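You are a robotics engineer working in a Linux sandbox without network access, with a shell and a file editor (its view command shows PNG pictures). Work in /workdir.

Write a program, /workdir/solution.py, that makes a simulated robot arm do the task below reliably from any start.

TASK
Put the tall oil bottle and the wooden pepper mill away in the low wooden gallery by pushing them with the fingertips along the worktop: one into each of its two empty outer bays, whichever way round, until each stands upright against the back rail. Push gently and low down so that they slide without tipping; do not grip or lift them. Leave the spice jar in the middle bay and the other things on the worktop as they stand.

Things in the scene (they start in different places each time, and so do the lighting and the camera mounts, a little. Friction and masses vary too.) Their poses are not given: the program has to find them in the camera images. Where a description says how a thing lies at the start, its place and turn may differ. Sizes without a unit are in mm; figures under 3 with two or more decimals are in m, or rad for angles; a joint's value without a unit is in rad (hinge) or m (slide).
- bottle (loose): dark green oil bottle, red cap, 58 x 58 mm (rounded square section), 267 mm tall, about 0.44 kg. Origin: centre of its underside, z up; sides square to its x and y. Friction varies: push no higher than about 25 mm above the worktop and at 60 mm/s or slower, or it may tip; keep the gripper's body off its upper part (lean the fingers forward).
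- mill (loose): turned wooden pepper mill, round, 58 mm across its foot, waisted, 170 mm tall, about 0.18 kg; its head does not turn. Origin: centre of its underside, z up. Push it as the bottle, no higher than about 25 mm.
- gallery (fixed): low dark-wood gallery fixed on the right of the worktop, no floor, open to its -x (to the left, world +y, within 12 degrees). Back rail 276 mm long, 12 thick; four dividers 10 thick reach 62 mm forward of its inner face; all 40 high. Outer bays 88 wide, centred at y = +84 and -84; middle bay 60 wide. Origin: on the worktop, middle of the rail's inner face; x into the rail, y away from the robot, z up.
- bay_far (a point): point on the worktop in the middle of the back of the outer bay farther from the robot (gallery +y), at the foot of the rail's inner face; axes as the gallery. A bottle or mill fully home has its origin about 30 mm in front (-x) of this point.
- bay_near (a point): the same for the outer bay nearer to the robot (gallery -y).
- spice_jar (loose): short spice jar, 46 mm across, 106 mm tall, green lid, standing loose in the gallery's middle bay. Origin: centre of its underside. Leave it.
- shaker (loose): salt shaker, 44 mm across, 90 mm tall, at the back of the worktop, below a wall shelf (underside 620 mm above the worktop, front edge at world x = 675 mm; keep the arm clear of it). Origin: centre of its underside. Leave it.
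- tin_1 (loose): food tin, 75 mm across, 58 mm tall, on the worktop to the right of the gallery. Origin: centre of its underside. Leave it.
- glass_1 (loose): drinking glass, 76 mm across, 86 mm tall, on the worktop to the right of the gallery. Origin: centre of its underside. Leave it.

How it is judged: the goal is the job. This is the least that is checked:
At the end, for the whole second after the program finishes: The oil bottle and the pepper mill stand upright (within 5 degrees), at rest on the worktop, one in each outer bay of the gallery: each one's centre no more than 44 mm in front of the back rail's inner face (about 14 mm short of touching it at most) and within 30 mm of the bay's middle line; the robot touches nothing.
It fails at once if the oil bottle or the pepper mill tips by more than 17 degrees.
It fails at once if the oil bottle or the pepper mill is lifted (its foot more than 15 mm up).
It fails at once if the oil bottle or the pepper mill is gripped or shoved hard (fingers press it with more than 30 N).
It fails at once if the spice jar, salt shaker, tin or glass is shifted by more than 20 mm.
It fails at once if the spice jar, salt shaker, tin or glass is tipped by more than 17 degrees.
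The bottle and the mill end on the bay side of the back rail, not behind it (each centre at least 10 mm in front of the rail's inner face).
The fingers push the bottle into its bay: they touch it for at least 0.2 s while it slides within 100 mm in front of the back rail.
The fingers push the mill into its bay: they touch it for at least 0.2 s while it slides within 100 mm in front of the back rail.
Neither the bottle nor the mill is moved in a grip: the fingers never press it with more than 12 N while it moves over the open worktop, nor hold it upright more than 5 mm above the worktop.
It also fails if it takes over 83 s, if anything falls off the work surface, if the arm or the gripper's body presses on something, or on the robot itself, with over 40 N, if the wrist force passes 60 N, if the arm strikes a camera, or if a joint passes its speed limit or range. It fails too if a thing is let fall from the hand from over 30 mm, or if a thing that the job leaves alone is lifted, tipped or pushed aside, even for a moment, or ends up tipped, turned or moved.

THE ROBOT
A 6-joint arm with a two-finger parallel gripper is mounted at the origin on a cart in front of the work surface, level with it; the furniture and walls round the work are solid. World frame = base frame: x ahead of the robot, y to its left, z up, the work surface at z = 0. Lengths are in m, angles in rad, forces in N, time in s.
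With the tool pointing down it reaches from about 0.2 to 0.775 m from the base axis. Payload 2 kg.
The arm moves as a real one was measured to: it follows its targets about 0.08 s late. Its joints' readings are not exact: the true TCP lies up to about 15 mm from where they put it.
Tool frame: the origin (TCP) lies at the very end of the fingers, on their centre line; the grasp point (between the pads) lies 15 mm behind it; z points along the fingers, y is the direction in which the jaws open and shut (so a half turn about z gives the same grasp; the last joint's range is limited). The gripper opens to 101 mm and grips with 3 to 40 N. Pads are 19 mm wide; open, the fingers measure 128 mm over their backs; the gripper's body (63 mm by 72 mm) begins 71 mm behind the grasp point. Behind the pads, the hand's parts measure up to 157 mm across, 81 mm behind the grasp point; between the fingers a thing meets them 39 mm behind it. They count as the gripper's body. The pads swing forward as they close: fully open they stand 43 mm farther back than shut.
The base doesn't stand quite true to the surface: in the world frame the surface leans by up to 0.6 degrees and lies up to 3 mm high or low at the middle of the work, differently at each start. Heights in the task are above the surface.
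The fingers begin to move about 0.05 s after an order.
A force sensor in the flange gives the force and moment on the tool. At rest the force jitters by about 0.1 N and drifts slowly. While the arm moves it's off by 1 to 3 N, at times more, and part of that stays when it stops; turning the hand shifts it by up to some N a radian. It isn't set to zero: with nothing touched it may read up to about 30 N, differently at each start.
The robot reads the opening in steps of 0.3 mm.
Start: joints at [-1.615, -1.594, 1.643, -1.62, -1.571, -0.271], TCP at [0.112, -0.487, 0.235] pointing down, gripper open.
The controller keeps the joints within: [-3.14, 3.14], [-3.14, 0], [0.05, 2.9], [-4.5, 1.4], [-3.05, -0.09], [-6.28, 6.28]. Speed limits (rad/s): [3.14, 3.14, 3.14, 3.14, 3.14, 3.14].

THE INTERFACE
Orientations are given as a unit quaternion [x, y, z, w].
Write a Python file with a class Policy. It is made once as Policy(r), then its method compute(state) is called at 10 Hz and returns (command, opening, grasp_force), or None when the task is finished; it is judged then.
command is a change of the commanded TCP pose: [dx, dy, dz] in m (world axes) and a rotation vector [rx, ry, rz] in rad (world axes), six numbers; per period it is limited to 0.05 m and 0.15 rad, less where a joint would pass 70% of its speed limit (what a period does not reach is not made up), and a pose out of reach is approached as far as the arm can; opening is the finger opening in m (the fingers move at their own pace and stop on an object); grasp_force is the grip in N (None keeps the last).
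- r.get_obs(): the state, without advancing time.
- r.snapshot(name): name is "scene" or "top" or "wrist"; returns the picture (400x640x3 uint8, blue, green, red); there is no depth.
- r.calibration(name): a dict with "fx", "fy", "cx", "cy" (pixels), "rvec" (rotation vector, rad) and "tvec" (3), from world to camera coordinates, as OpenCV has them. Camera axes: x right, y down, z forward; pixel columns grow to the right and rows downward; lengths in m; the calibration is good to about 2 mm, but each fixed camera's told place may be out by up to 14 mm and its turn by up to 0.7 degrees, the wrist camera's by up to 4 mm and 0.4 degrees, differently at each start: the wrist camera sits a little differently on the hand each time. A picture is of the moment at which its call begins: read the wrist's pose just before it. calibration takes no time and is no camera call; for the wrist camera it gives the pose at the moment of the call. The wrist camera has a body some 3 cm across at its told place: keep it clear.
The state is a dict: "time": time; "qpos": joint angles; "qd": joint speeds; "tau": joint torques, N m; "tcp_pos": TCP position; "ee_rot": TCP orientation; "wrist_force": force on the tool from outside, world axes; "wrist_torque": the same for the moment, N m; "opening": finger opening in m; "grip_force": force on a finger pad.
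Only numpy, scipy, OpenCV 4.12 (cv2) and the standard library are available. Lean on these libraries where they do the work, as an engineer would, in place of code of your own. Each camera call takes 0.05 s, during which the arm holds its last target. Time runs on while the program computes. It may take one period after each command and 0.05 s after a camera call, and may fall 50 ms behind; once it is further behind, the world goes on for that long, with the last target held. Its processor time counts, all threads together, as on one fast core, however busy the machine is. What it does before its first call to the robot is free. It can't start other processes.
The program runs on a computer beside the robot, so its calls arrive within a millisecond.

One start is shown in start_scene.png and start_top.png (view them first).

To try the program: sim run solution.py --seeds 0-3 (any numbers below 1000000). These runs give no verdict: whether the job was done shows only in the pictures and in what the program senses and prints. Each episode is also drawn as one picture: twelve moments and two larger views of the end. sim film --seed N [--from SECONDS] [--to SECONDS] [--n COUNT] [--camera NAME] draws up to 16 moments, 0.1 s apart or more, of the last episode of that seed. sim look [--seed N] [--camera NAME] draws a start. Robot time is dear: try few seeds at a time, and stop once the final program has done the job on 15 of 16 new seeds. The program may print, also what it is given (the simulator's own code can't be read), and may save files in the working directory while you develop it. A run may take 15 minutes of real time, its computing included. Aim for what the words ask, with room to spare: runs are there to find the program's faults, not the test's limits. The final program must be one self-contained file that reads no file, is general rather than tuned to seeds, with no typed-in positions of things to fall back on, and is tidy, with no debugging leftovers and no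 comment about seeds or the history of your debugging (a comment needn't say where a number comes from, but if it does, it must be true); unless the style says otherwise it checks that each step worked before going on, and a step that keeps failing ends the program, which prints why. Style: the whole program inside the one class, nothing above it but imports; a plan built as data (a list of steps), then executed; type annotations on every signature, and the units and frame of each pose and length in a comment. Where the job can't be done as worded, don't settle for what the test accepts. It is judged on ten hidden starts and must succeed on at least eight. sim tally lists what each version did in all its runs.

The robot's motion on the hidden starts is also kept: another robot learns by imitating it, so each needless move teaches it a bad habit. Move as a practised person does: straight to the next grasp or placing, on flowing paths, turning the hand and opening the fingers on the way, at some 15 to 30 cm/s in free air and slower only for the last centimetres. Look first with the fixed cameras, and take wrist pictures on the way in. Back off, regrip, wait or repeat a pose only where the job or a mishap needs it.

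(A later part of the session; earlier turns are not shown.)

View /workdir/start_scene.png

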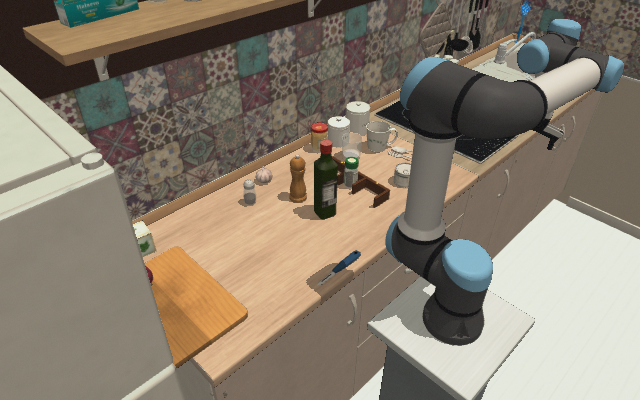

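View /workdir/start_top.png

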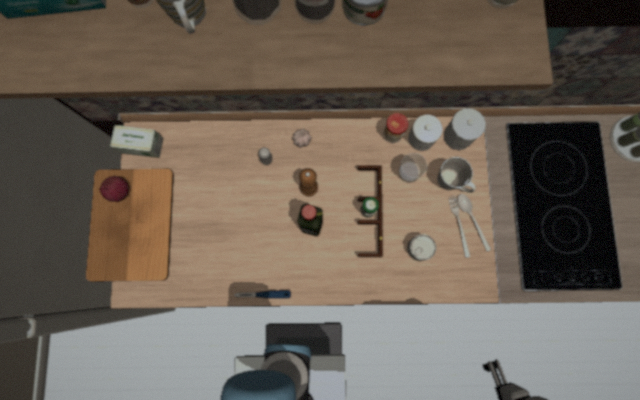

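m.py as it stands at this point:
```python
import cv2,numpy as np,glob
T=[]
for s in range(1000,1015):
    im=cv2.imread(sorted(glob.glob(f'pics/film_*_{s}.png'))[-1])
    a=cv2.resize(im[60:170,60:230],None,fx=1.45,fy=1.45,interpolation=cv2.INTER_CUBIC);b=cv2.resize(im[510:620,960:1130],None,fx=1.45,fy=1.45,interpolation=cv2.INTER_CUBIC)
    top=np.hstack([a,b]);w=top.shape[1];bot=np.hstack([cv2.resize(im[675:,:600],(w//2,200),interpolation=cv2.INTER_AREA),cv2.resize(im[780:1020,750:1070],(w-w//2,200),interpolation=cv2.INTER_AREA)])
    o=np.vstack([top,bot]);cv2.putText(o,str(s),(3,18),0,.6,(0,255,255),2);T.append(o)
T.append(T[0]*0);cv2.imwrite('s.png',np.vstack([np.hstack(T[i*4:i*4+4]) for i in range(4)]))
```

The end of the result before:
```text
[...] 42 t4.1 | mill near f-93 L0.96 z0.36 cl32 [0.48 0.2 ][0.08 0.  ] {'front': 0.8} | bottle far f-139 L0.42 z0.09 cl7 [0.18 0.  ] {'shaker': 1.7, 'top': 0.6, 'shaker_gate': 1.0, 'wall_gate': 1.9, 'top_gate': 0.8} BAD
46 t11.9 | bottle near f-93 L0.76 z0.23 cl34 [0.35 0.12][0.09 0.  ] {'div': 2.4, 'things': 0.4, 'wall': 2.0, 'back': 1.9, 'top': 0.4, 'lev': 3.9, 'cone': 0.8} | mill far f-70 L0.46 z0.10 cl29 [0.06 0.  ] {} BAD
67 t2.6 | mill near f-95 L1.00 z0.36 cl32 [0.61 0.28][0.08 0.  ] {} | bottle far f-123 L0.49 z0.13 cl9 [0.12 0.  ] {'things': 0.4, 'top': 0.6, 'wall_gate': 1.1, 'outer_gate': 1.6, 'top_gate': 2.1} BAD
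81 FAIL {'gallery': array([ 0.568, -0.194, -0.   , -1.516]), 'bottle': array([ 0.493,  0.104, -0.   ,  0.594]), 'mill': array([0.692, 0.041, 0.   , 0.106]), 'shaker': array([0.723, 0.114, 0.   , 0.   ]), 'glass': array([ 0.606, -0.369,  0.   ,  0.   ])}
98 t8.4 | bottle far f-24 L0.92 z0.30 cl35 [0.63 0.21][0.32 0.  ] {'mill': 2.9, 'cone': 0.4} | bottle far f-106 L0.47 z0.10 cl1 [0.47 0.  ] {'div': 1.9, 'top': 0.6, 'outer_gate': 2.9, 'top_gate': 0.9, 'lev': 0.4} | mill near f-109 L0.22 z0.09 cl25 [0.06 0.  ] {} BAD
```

```bash
cd /workdir && sim run solution.py --seeds 1015
```

```text
seed 1015: ran (32.57 s, 0.87 s of it while the program computed)
  peaks (forces smoothed over 0.04 s; joint_speed as a share of its limit): {'wrist_N': 10.85, 'joint_speed': 0.4}
  printed:
    the mill is home: -0.5 mm off the rail and -0.2 mm off the middle of its bay
    the bottle is home: 0.1 mm off the rail and -0.2 mm off the middle of its bay
    done: the mill is in the near bay, the bottle is in the far bay
seed 1015 drawn, picture: /workdir/pics/film_34_1015.png
1 run
```

View /workdir/pics/film_34_1015.png

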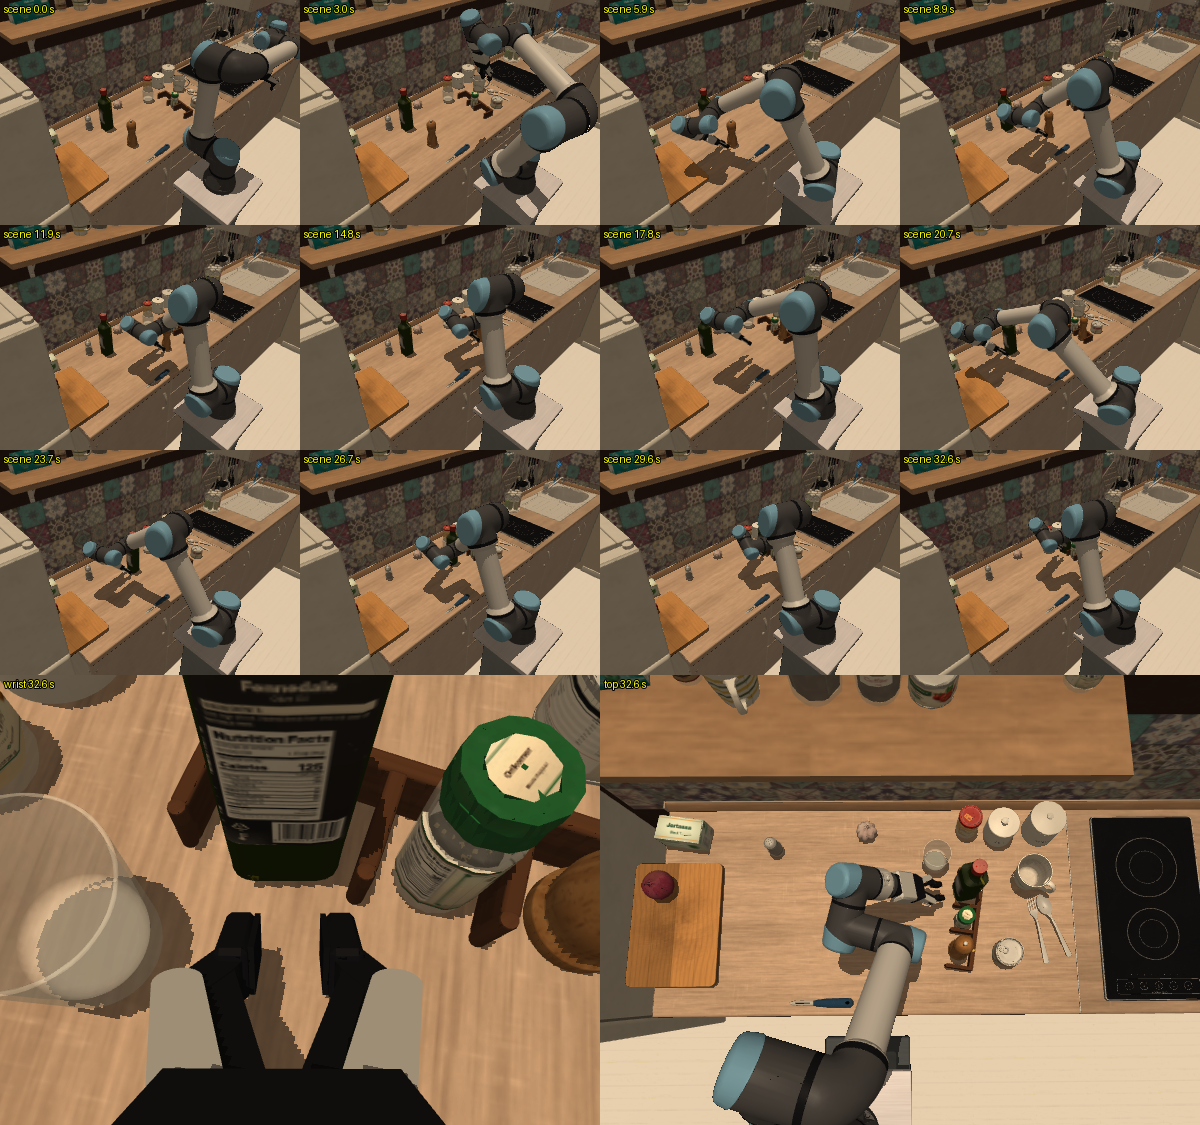

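```bash
cd /workdir && sim run solution.py --seeds 2000-2007; sim tally | tail -2
```

```text
seed 2000: ran (22.7 s, 0.45 s of it while the program computed)
  peaks (forces smoothed over 0.04 s; joint_speed as a share of its limit): {'wrist_N': 8.09, 'joint_speed': 0.38}
  printed:
    the bottle is home: -1.4 mm off the rail and -0.2 mm off the middle of its bay
    the mill is home: -0.8 mm off the rail and 0.2 mm off the middle of its bay
    done: the bottle is in the near bay, the mill is in the far bay
seed 2001: ran (26.09 s, 0.39 s of it while the program computed)
  peaks (forces smoothed over 0.04 s; joint_speed as a share of its limit): {'wrist_N': 5.32, 'joint_speed': 0.46}
  printed:
    the bottle is home: -1.5 mm off the rail and 0.7 mm off the middle of its bay
    the mill is home: -0.4 mm off the rail and -0.5 mm off the middle of its bay
    done: the bottle is in the near bay, the mill is in the far bay
seed 2002: ran (21.56 s, 0.76 s of it while the program computed)
  peaks (forces smoothed over 0.04 s; joint_speed as a share of its limit): {'wrist_N': 4.28, 'joint_speed': 0.42}
  printed:
    the bottle is home: -1.4 mm off the rail and -0.9 mm off the middle of its bay
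    the mill is home: -0.4 mm off the rail and -0.6 mm off the middle of its bay
    done: the bottle is in the near bay, the mill is in the far bay
seed 2003: ran (21.22 s, 0.42 s of it while the program computed)
  peaks (forces smoothed over 0.04 s; joint_speed as a share of its limit): {'wrist_N': 9.76, 'joint_speed': 0.59}
  printed:
    the bottle is home: -1.4 mm off the rail and -0.3 mm off the middle of its bay
    the mill is home: -1.0 mm off the rail and 0.3 mm off the middle of its bay
    done: the bottle is in the near bay, the mill is in the far bay
seed 2004: ran (30.0 s, 0.4 s of it while the program computed)
  peaks (forces smoothed over 0.04 s; joint_speed as a share of its limit): {'wrist_N': 6.34, 'joint_speed': 0.46}
  printed:
    the mill is home: -0.8 mm off the rail and 0.2 mm off the middle of its bay
    the bottle is home: -1.5 mm off the rail and 0.1 mm off the middle of its bay
    done: the mill is in the near bay, the bottle is in the far bay
seed 2005: ran (29.02 s, 0.62 s of it while the program computed)
  peaks (forces smoothed over 0.04 s; joint_speed as a share of its limit): {'wrist_N': 8.1, 'joint_speed': 0.39}
  printed:
    the bottle is home: -0.9 mm off the rail and -0.1 mm off the middle of its bay
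    the mill is home: -1.1 mm off the rail and -0.7 mm off the middle of its bay
    done: the bottle is in the near bay, the mill is in the far bay
seed 2006: ran (19.64 s, 0.39 s of it while the program computed)
  peaks (forces smoothed over 0.04 s; joint_speed as a share of its limit): {'wrist_N': 4.57, 'joint_speed': 0.48}
  printed:
    the mill is home: -0.6 mm off the rail and -0.3 mm off the middle of its bay
    the bottle is home: -1.5 mm off the rail and -0.8 mm off the middle of its bay
    done: the mill is in the near bay, the bottle is in the far bay
seed 2007: ran (27.58 s, 0.28 s of it while the program computed)
  peaks (forces smoothed over 0.04 s; joint_speed as a share of its limit): {'wrist_N': 6.13, 'joint_speed': 0.49}
  printed:
    the mill is home: -0.6 mm off the rail and -0.5 mm off the middle of its bay
    the bottle is home: -0.6 mm off the rail and -0.9 mm off the middle of its bay
    done: the mill is in the near bay, the bottle is in the far bay
seed 2000 drawn, picture: /workdir/pics/film_42_2000.png
seed 2001 drawn, picture: /workdir/pics/film_42_2001.png
seed 2002 drawn, picture: /workdir/pics/film_42_2002.png
seed 2003 drawn, picture: /workdir/pics/film_42_2003.png
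seed 2004 drawn, picture: /workdir/pics/film_42_2004.png
seed 2005 drawn, picture: /workdir/pics/film_42_2005.png
seed 2006 drawn, picture: /workdir/pics/film_42_2006.png
seed 2007 drawn, picture: /workdir/pics/film_42_2007.png
8 run
version 10, solution.py: 16 runs, on seeds 1000-1015; peak wrist force 13 N, highest fall 0 mm, largest shift of a thing to be left alone 0 mm
version 11, solution.py as it stands: 9 runs, on seeds 1015,2000-2007; peak wrist force 11 N, highest fall 0 mm, largest shift of a thing to be left alone 0 mm
```

```bash
cd /workdir && sim run solution.py --seeds 2008-2015; sim tally | tail -1; sed -i 's/range(1000,1015)/range(2000,2016)/; s/T.append(T\[0\]\*0);//' m.py && python3 m.py
```

View /workdir/s.png

```text
seed 2008: ran (28.69 s, 0.49 s of it while the program computed)
  peaks (forces smoothed over 0.04 s; joint_speed as a share of its limit): {'wrist_N': 5.68, 'joint_speed': 0.43}
  printed:
    the mill is home: -0.4 mm off the rail and -0.4 mm off the middle of its bay
    the bottle is home: -1.5 mm off the rail and -0.3 mm off the middle of its bay
    done: the mill is in the near bay, the bottle is in the far bay
seed 2009: ran (27.32 s, 0.47 s of it while the program computed)
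  peaks (forces smoothed over 0.04 s; joint_speed as a share of its limit): {'wrist_N': 7.27, 'joint_speed': 0.61}
  printed:
    the bottle is home: -1.2 mm off the rail and -0.3 mm off the middle of its bay
    the mill is home: -0.3 mm off the rail and 0.2 mm off the middle of its bay
    done: the bottle is in the near bay, the mill is in the far bay
seed 2010: ran (18.0 s, 0.4 s of it while the program computed)
  peaks (forces smoothed over 0.04 s; joint_speed as a share of its limit): {'wrist_N': 5.93, 'joint_speed': 0.48}
  printed:
    the bottle is home: -1.2 mm off the rail and -0.2 mm off the middle of its bay
    the mill is home: -0.5 mm off the rail and -0.1 mm off the middle of its bay
    done: the bottle is in the near bay, the mill is in the far bay
seed 2011: ran (22.6 s, 0.45 s of it while the program computed)
  peaks (forces smoothed over 0.04 s; joint_speed as a share of its limit): {'wrist_N': 6.56, 'joint_speed': 0.41}
  printed:
    the bottle is home: -1.4 mm off the rail and -0.6 mm off the middle of its bay
    the mill is home: -1.2 mm off the rail and -0.9 mm off the middle of its bay
    done: the bottle is in the near bay, the mill is in the far bay
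seed 2012: ran (27.06 s, 0.46 s of it while the program computed)
  peaks (forces smoothed over 0.04 s; joint_speed as a share of its limit): {'wrist_N': 8.7, 'joint_speed': 0.33}
  printed:
    the mill is home: -0.5 mm off the rail and -0.0 mm off the middle of its bay
    the bottle is home: -1.5 mm off the rail and -0.2 mm off the middle of its bay
    done: the mill is in the far bay, the bottle is in the near bay
seed 2013: ran (26.44 s, 0.69 s of it while the program computed)
  peaks (forces smoothed over 0.04 s; joint_speed as a share of its limit): {'wrist_N': 9.14, 'joint_speed': 0.53}
  printed:
    the bottle is home: -0.6 mm off the rail and -0.3 mm off the middle of its bay
    the mill is home: -1.5 mm off the rail and -0.6 mm off the middle of its bay
    done: the bottle is in the near bay, the mill is in the far bay
seed 2014: ran (29.05 s, 0.4 s of it while the program computed)
  peaks (forces smoothed over 0.04 s; joint_speed as a share of its limit): {'wrist_N': 5.57, 'joint_speed': 0.35}
  printed:
    the bottle is home: -1.3 mm off the rail and -0.1 mm off the middle of its bay
    the mill is home: -0.6 mm off the rail and -0.5 mm off the middle of its bay
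    done: the bottle is in the far bay, the mill is in the near bay
seed 2015: ran (37.48 s, 9.28 s of it while the program computed)
  peaks (forces smoothed over 0.04 s; joint_speed as a share of its limit): {'wrist_N': 7.31, 'joint_speed': 0.54}
  printed:
    a step failed: the bottle has run into something
    the mill is home: -1.1 mm off the rail and -0.5 mm off the middle of its bay
    a step failed: the wrist camera does not show the bottle where it should be
    a step failed: the wrist camera does not show the bottle where it should be
    a step failed: the wrist camera does not show the bottle where it should be
    giving up: the wrist camera does not show the bottle where it should be
seed 2008 drawn, picture: /workdir/pics/film_50_2008.png
seed 2009 drawn, picture: /workdir/pics/film_50_2009.png
seed 2010 drawn, picture: /workdir/pics/film_50_2010.png
seed 2011 drawn, picture: /workdir/pics/film_50_2011.png
seed 2012 drawn, picture: /workdir/pics/film_50_2012.png
seed 2013 drawn, picture: /workdir/pics/film_50_2013.png
seed 2014 drawn, picture: /workdir/pics/film_50_2014.png
seed 2015 drawn, picture: /workdir/pics/film_50_2015.png
8 run
version 11, solution.py as it stands: 17 runs, on seeds 1015,2000-2015; peak wrist force 11 N, highest fall 0 mm, largest shift of a thing to be left alone 0 mm
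```

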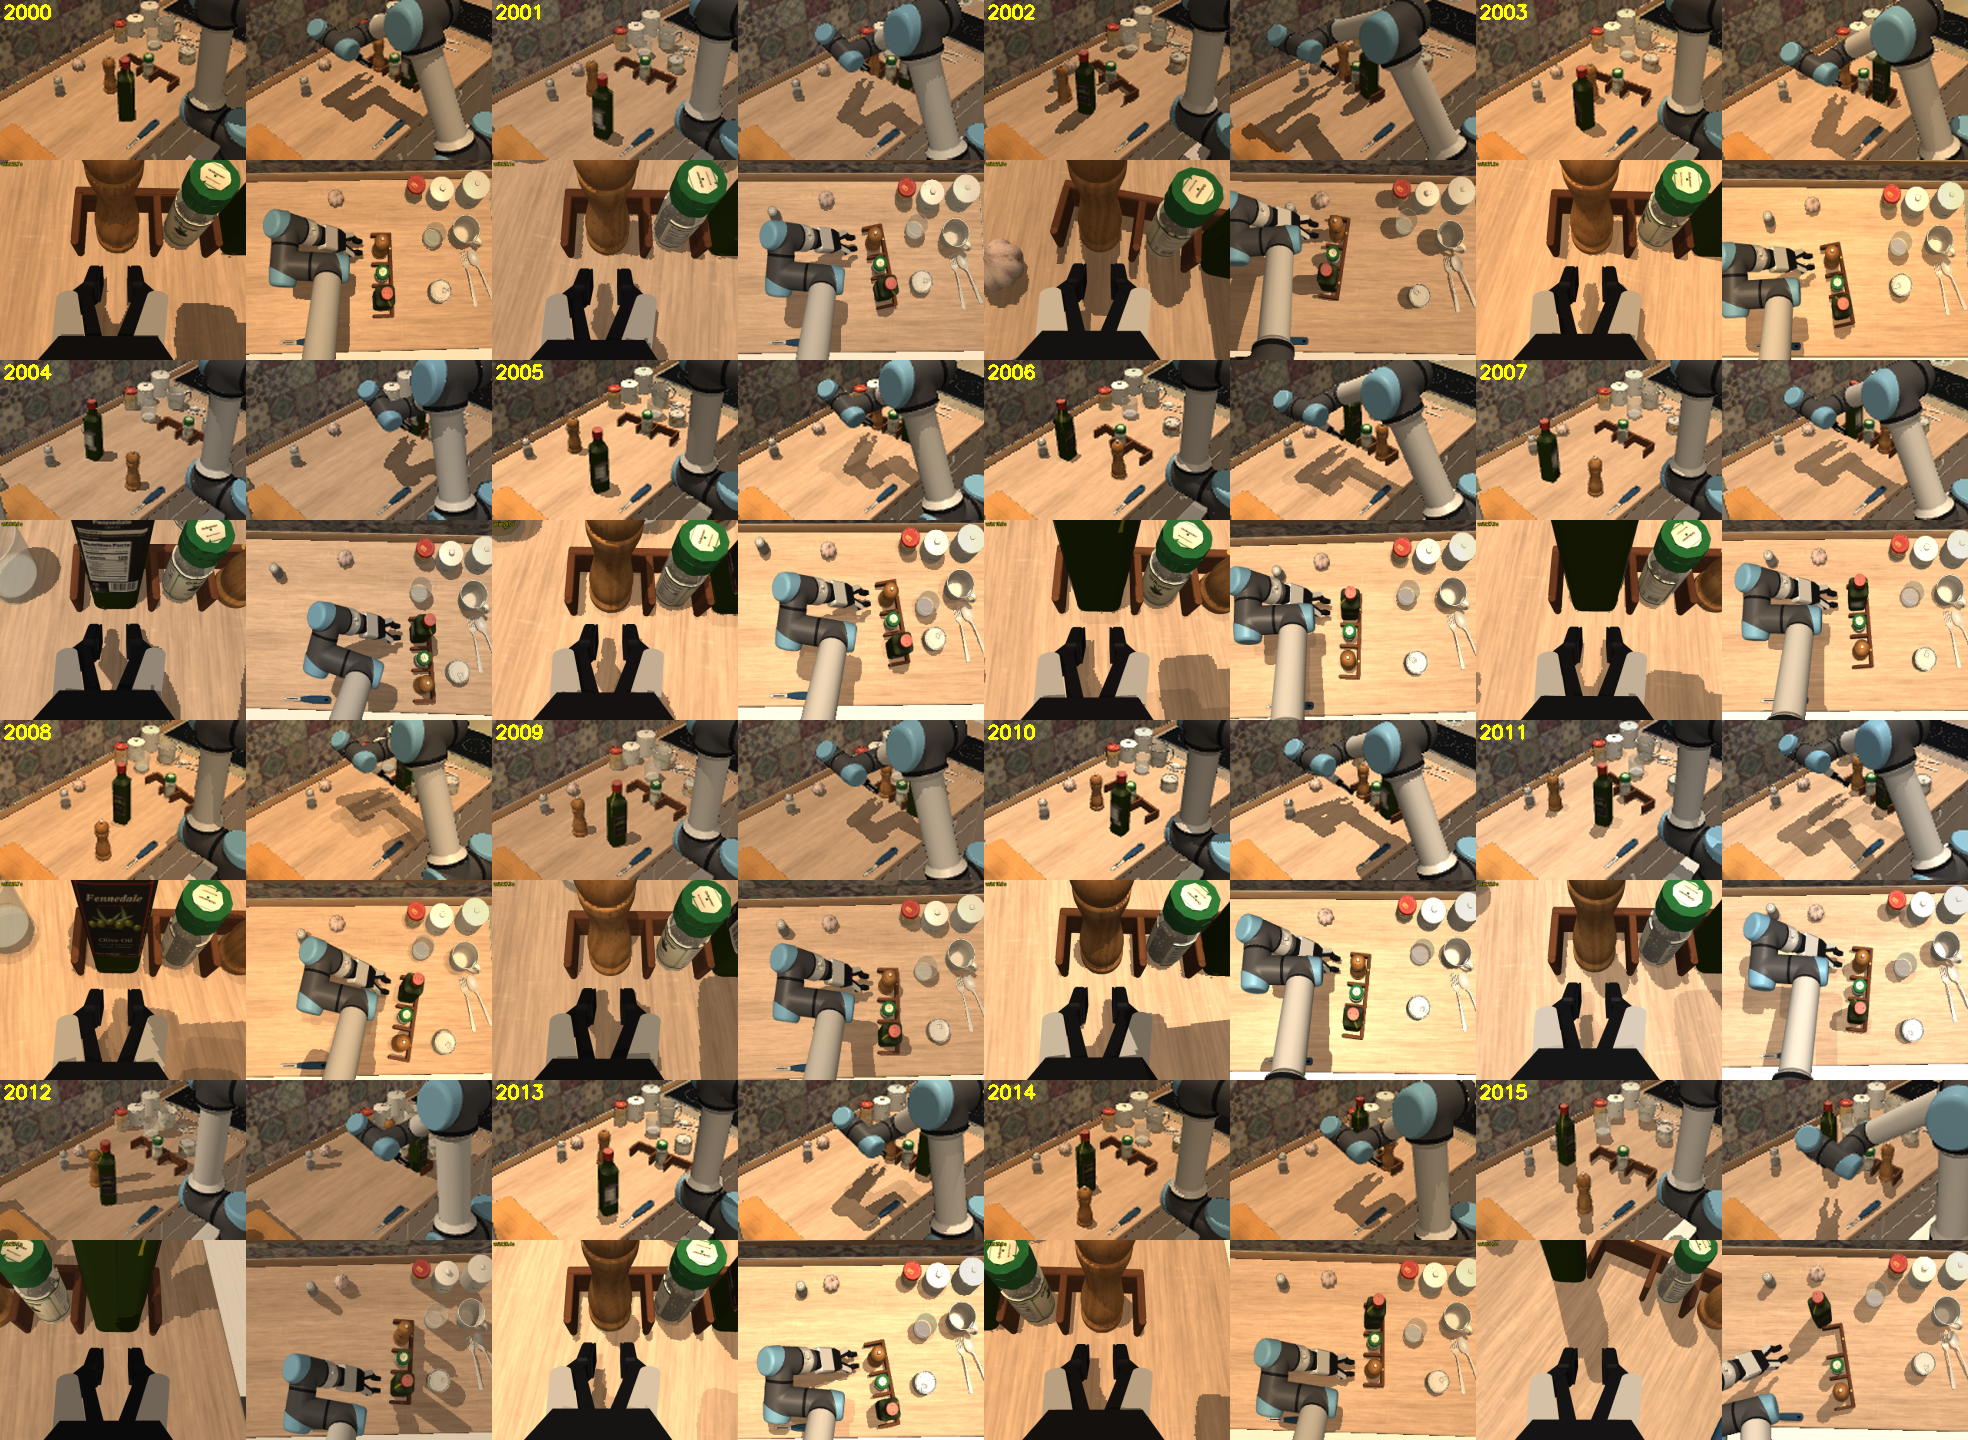

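```bash
cd /workdir && sim film --seed 2015 --from 3 --to 18 --n 16 --camera wrist; ls -t pics | head -2
```

View /workdir/pics/film_50_2015.png

```text
picture: /workdir/pics/part_0_2015.png
part_0_2015.png
film_50_2015.png
```

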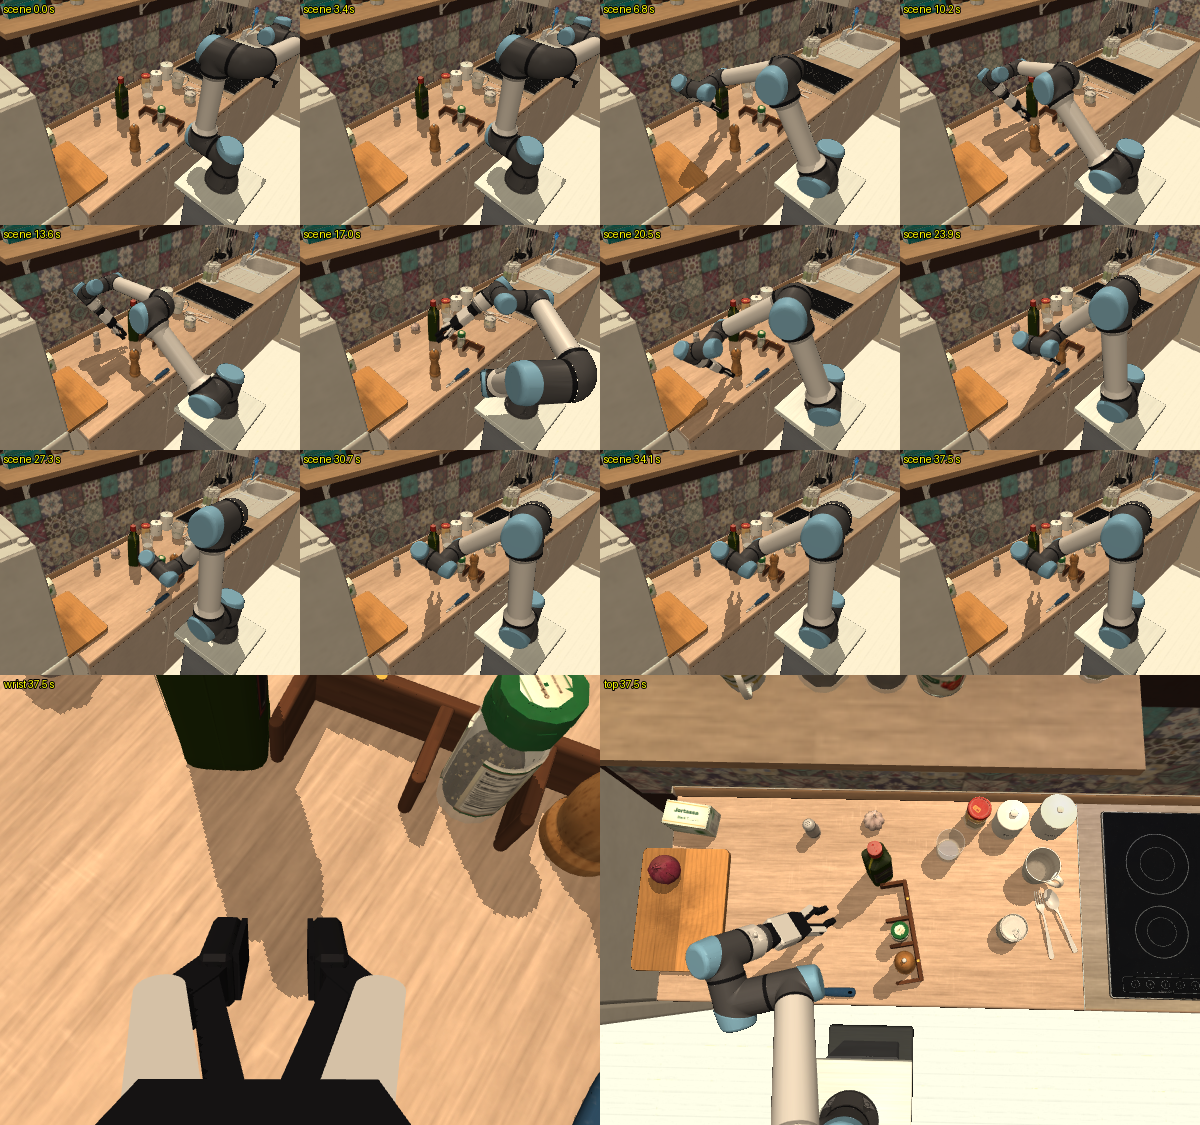

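View /workdir/pics/part_0_2015.png

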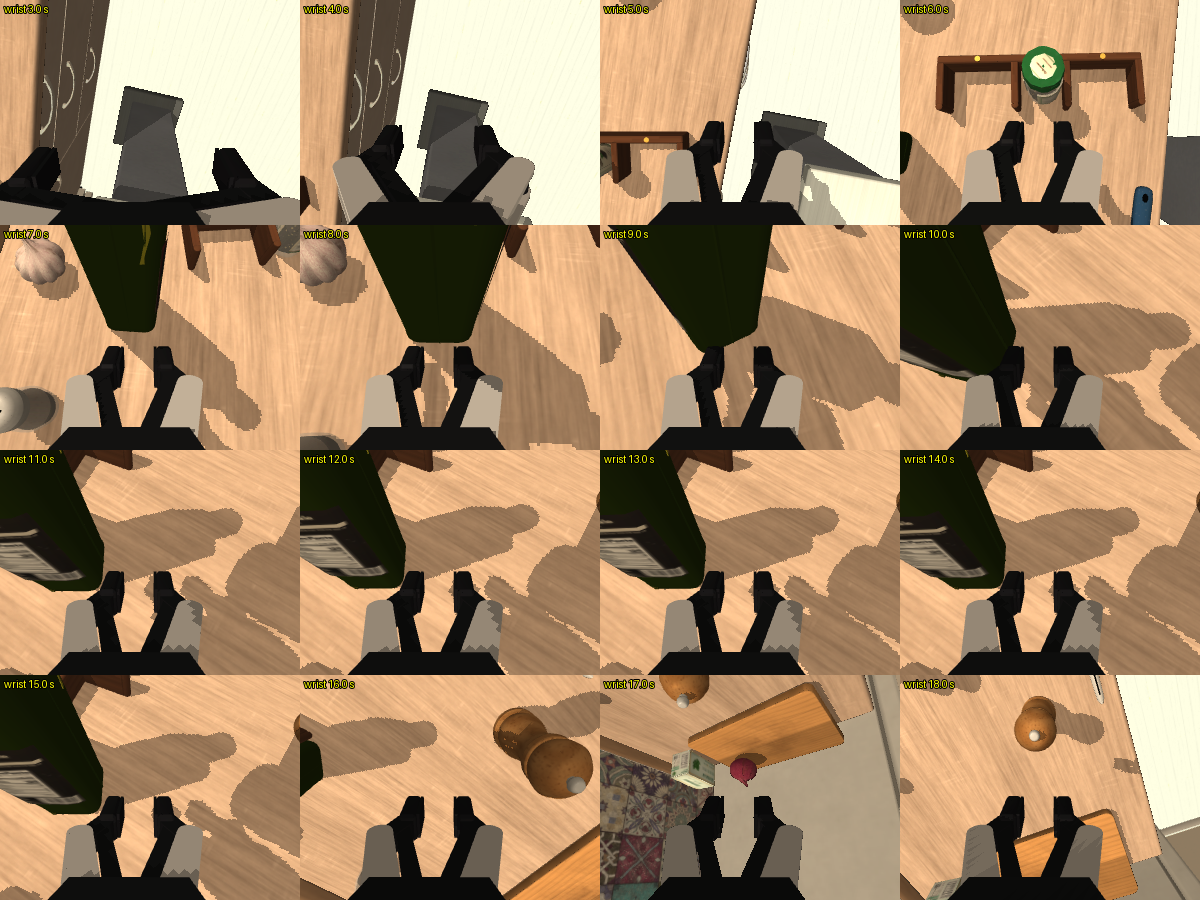

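```bash
cd /workdir && sim tally | tail -1; awk 'length>120' solution.py; grep -n -i -E 'seed|debug|open\(|imwrite|pickle' solution.py; python3 -c "
import ast;t=ast.parse(open('solution.py').read());print([type(n).__name__ for n in t.body])"
```

```text
version 11, solution.py as it stands: 17 runs, on seeds 1015,2000-2015; peak wrist force 11 N, highest fall 0 mm, largest shift of a thing to be left alone 0 mm
['ImportFrom', 'ImportFrom', 'Import', 'Import', 'ImportFrom', 'ImportFrom', 'ImportFrom', 'ClassDef']
```

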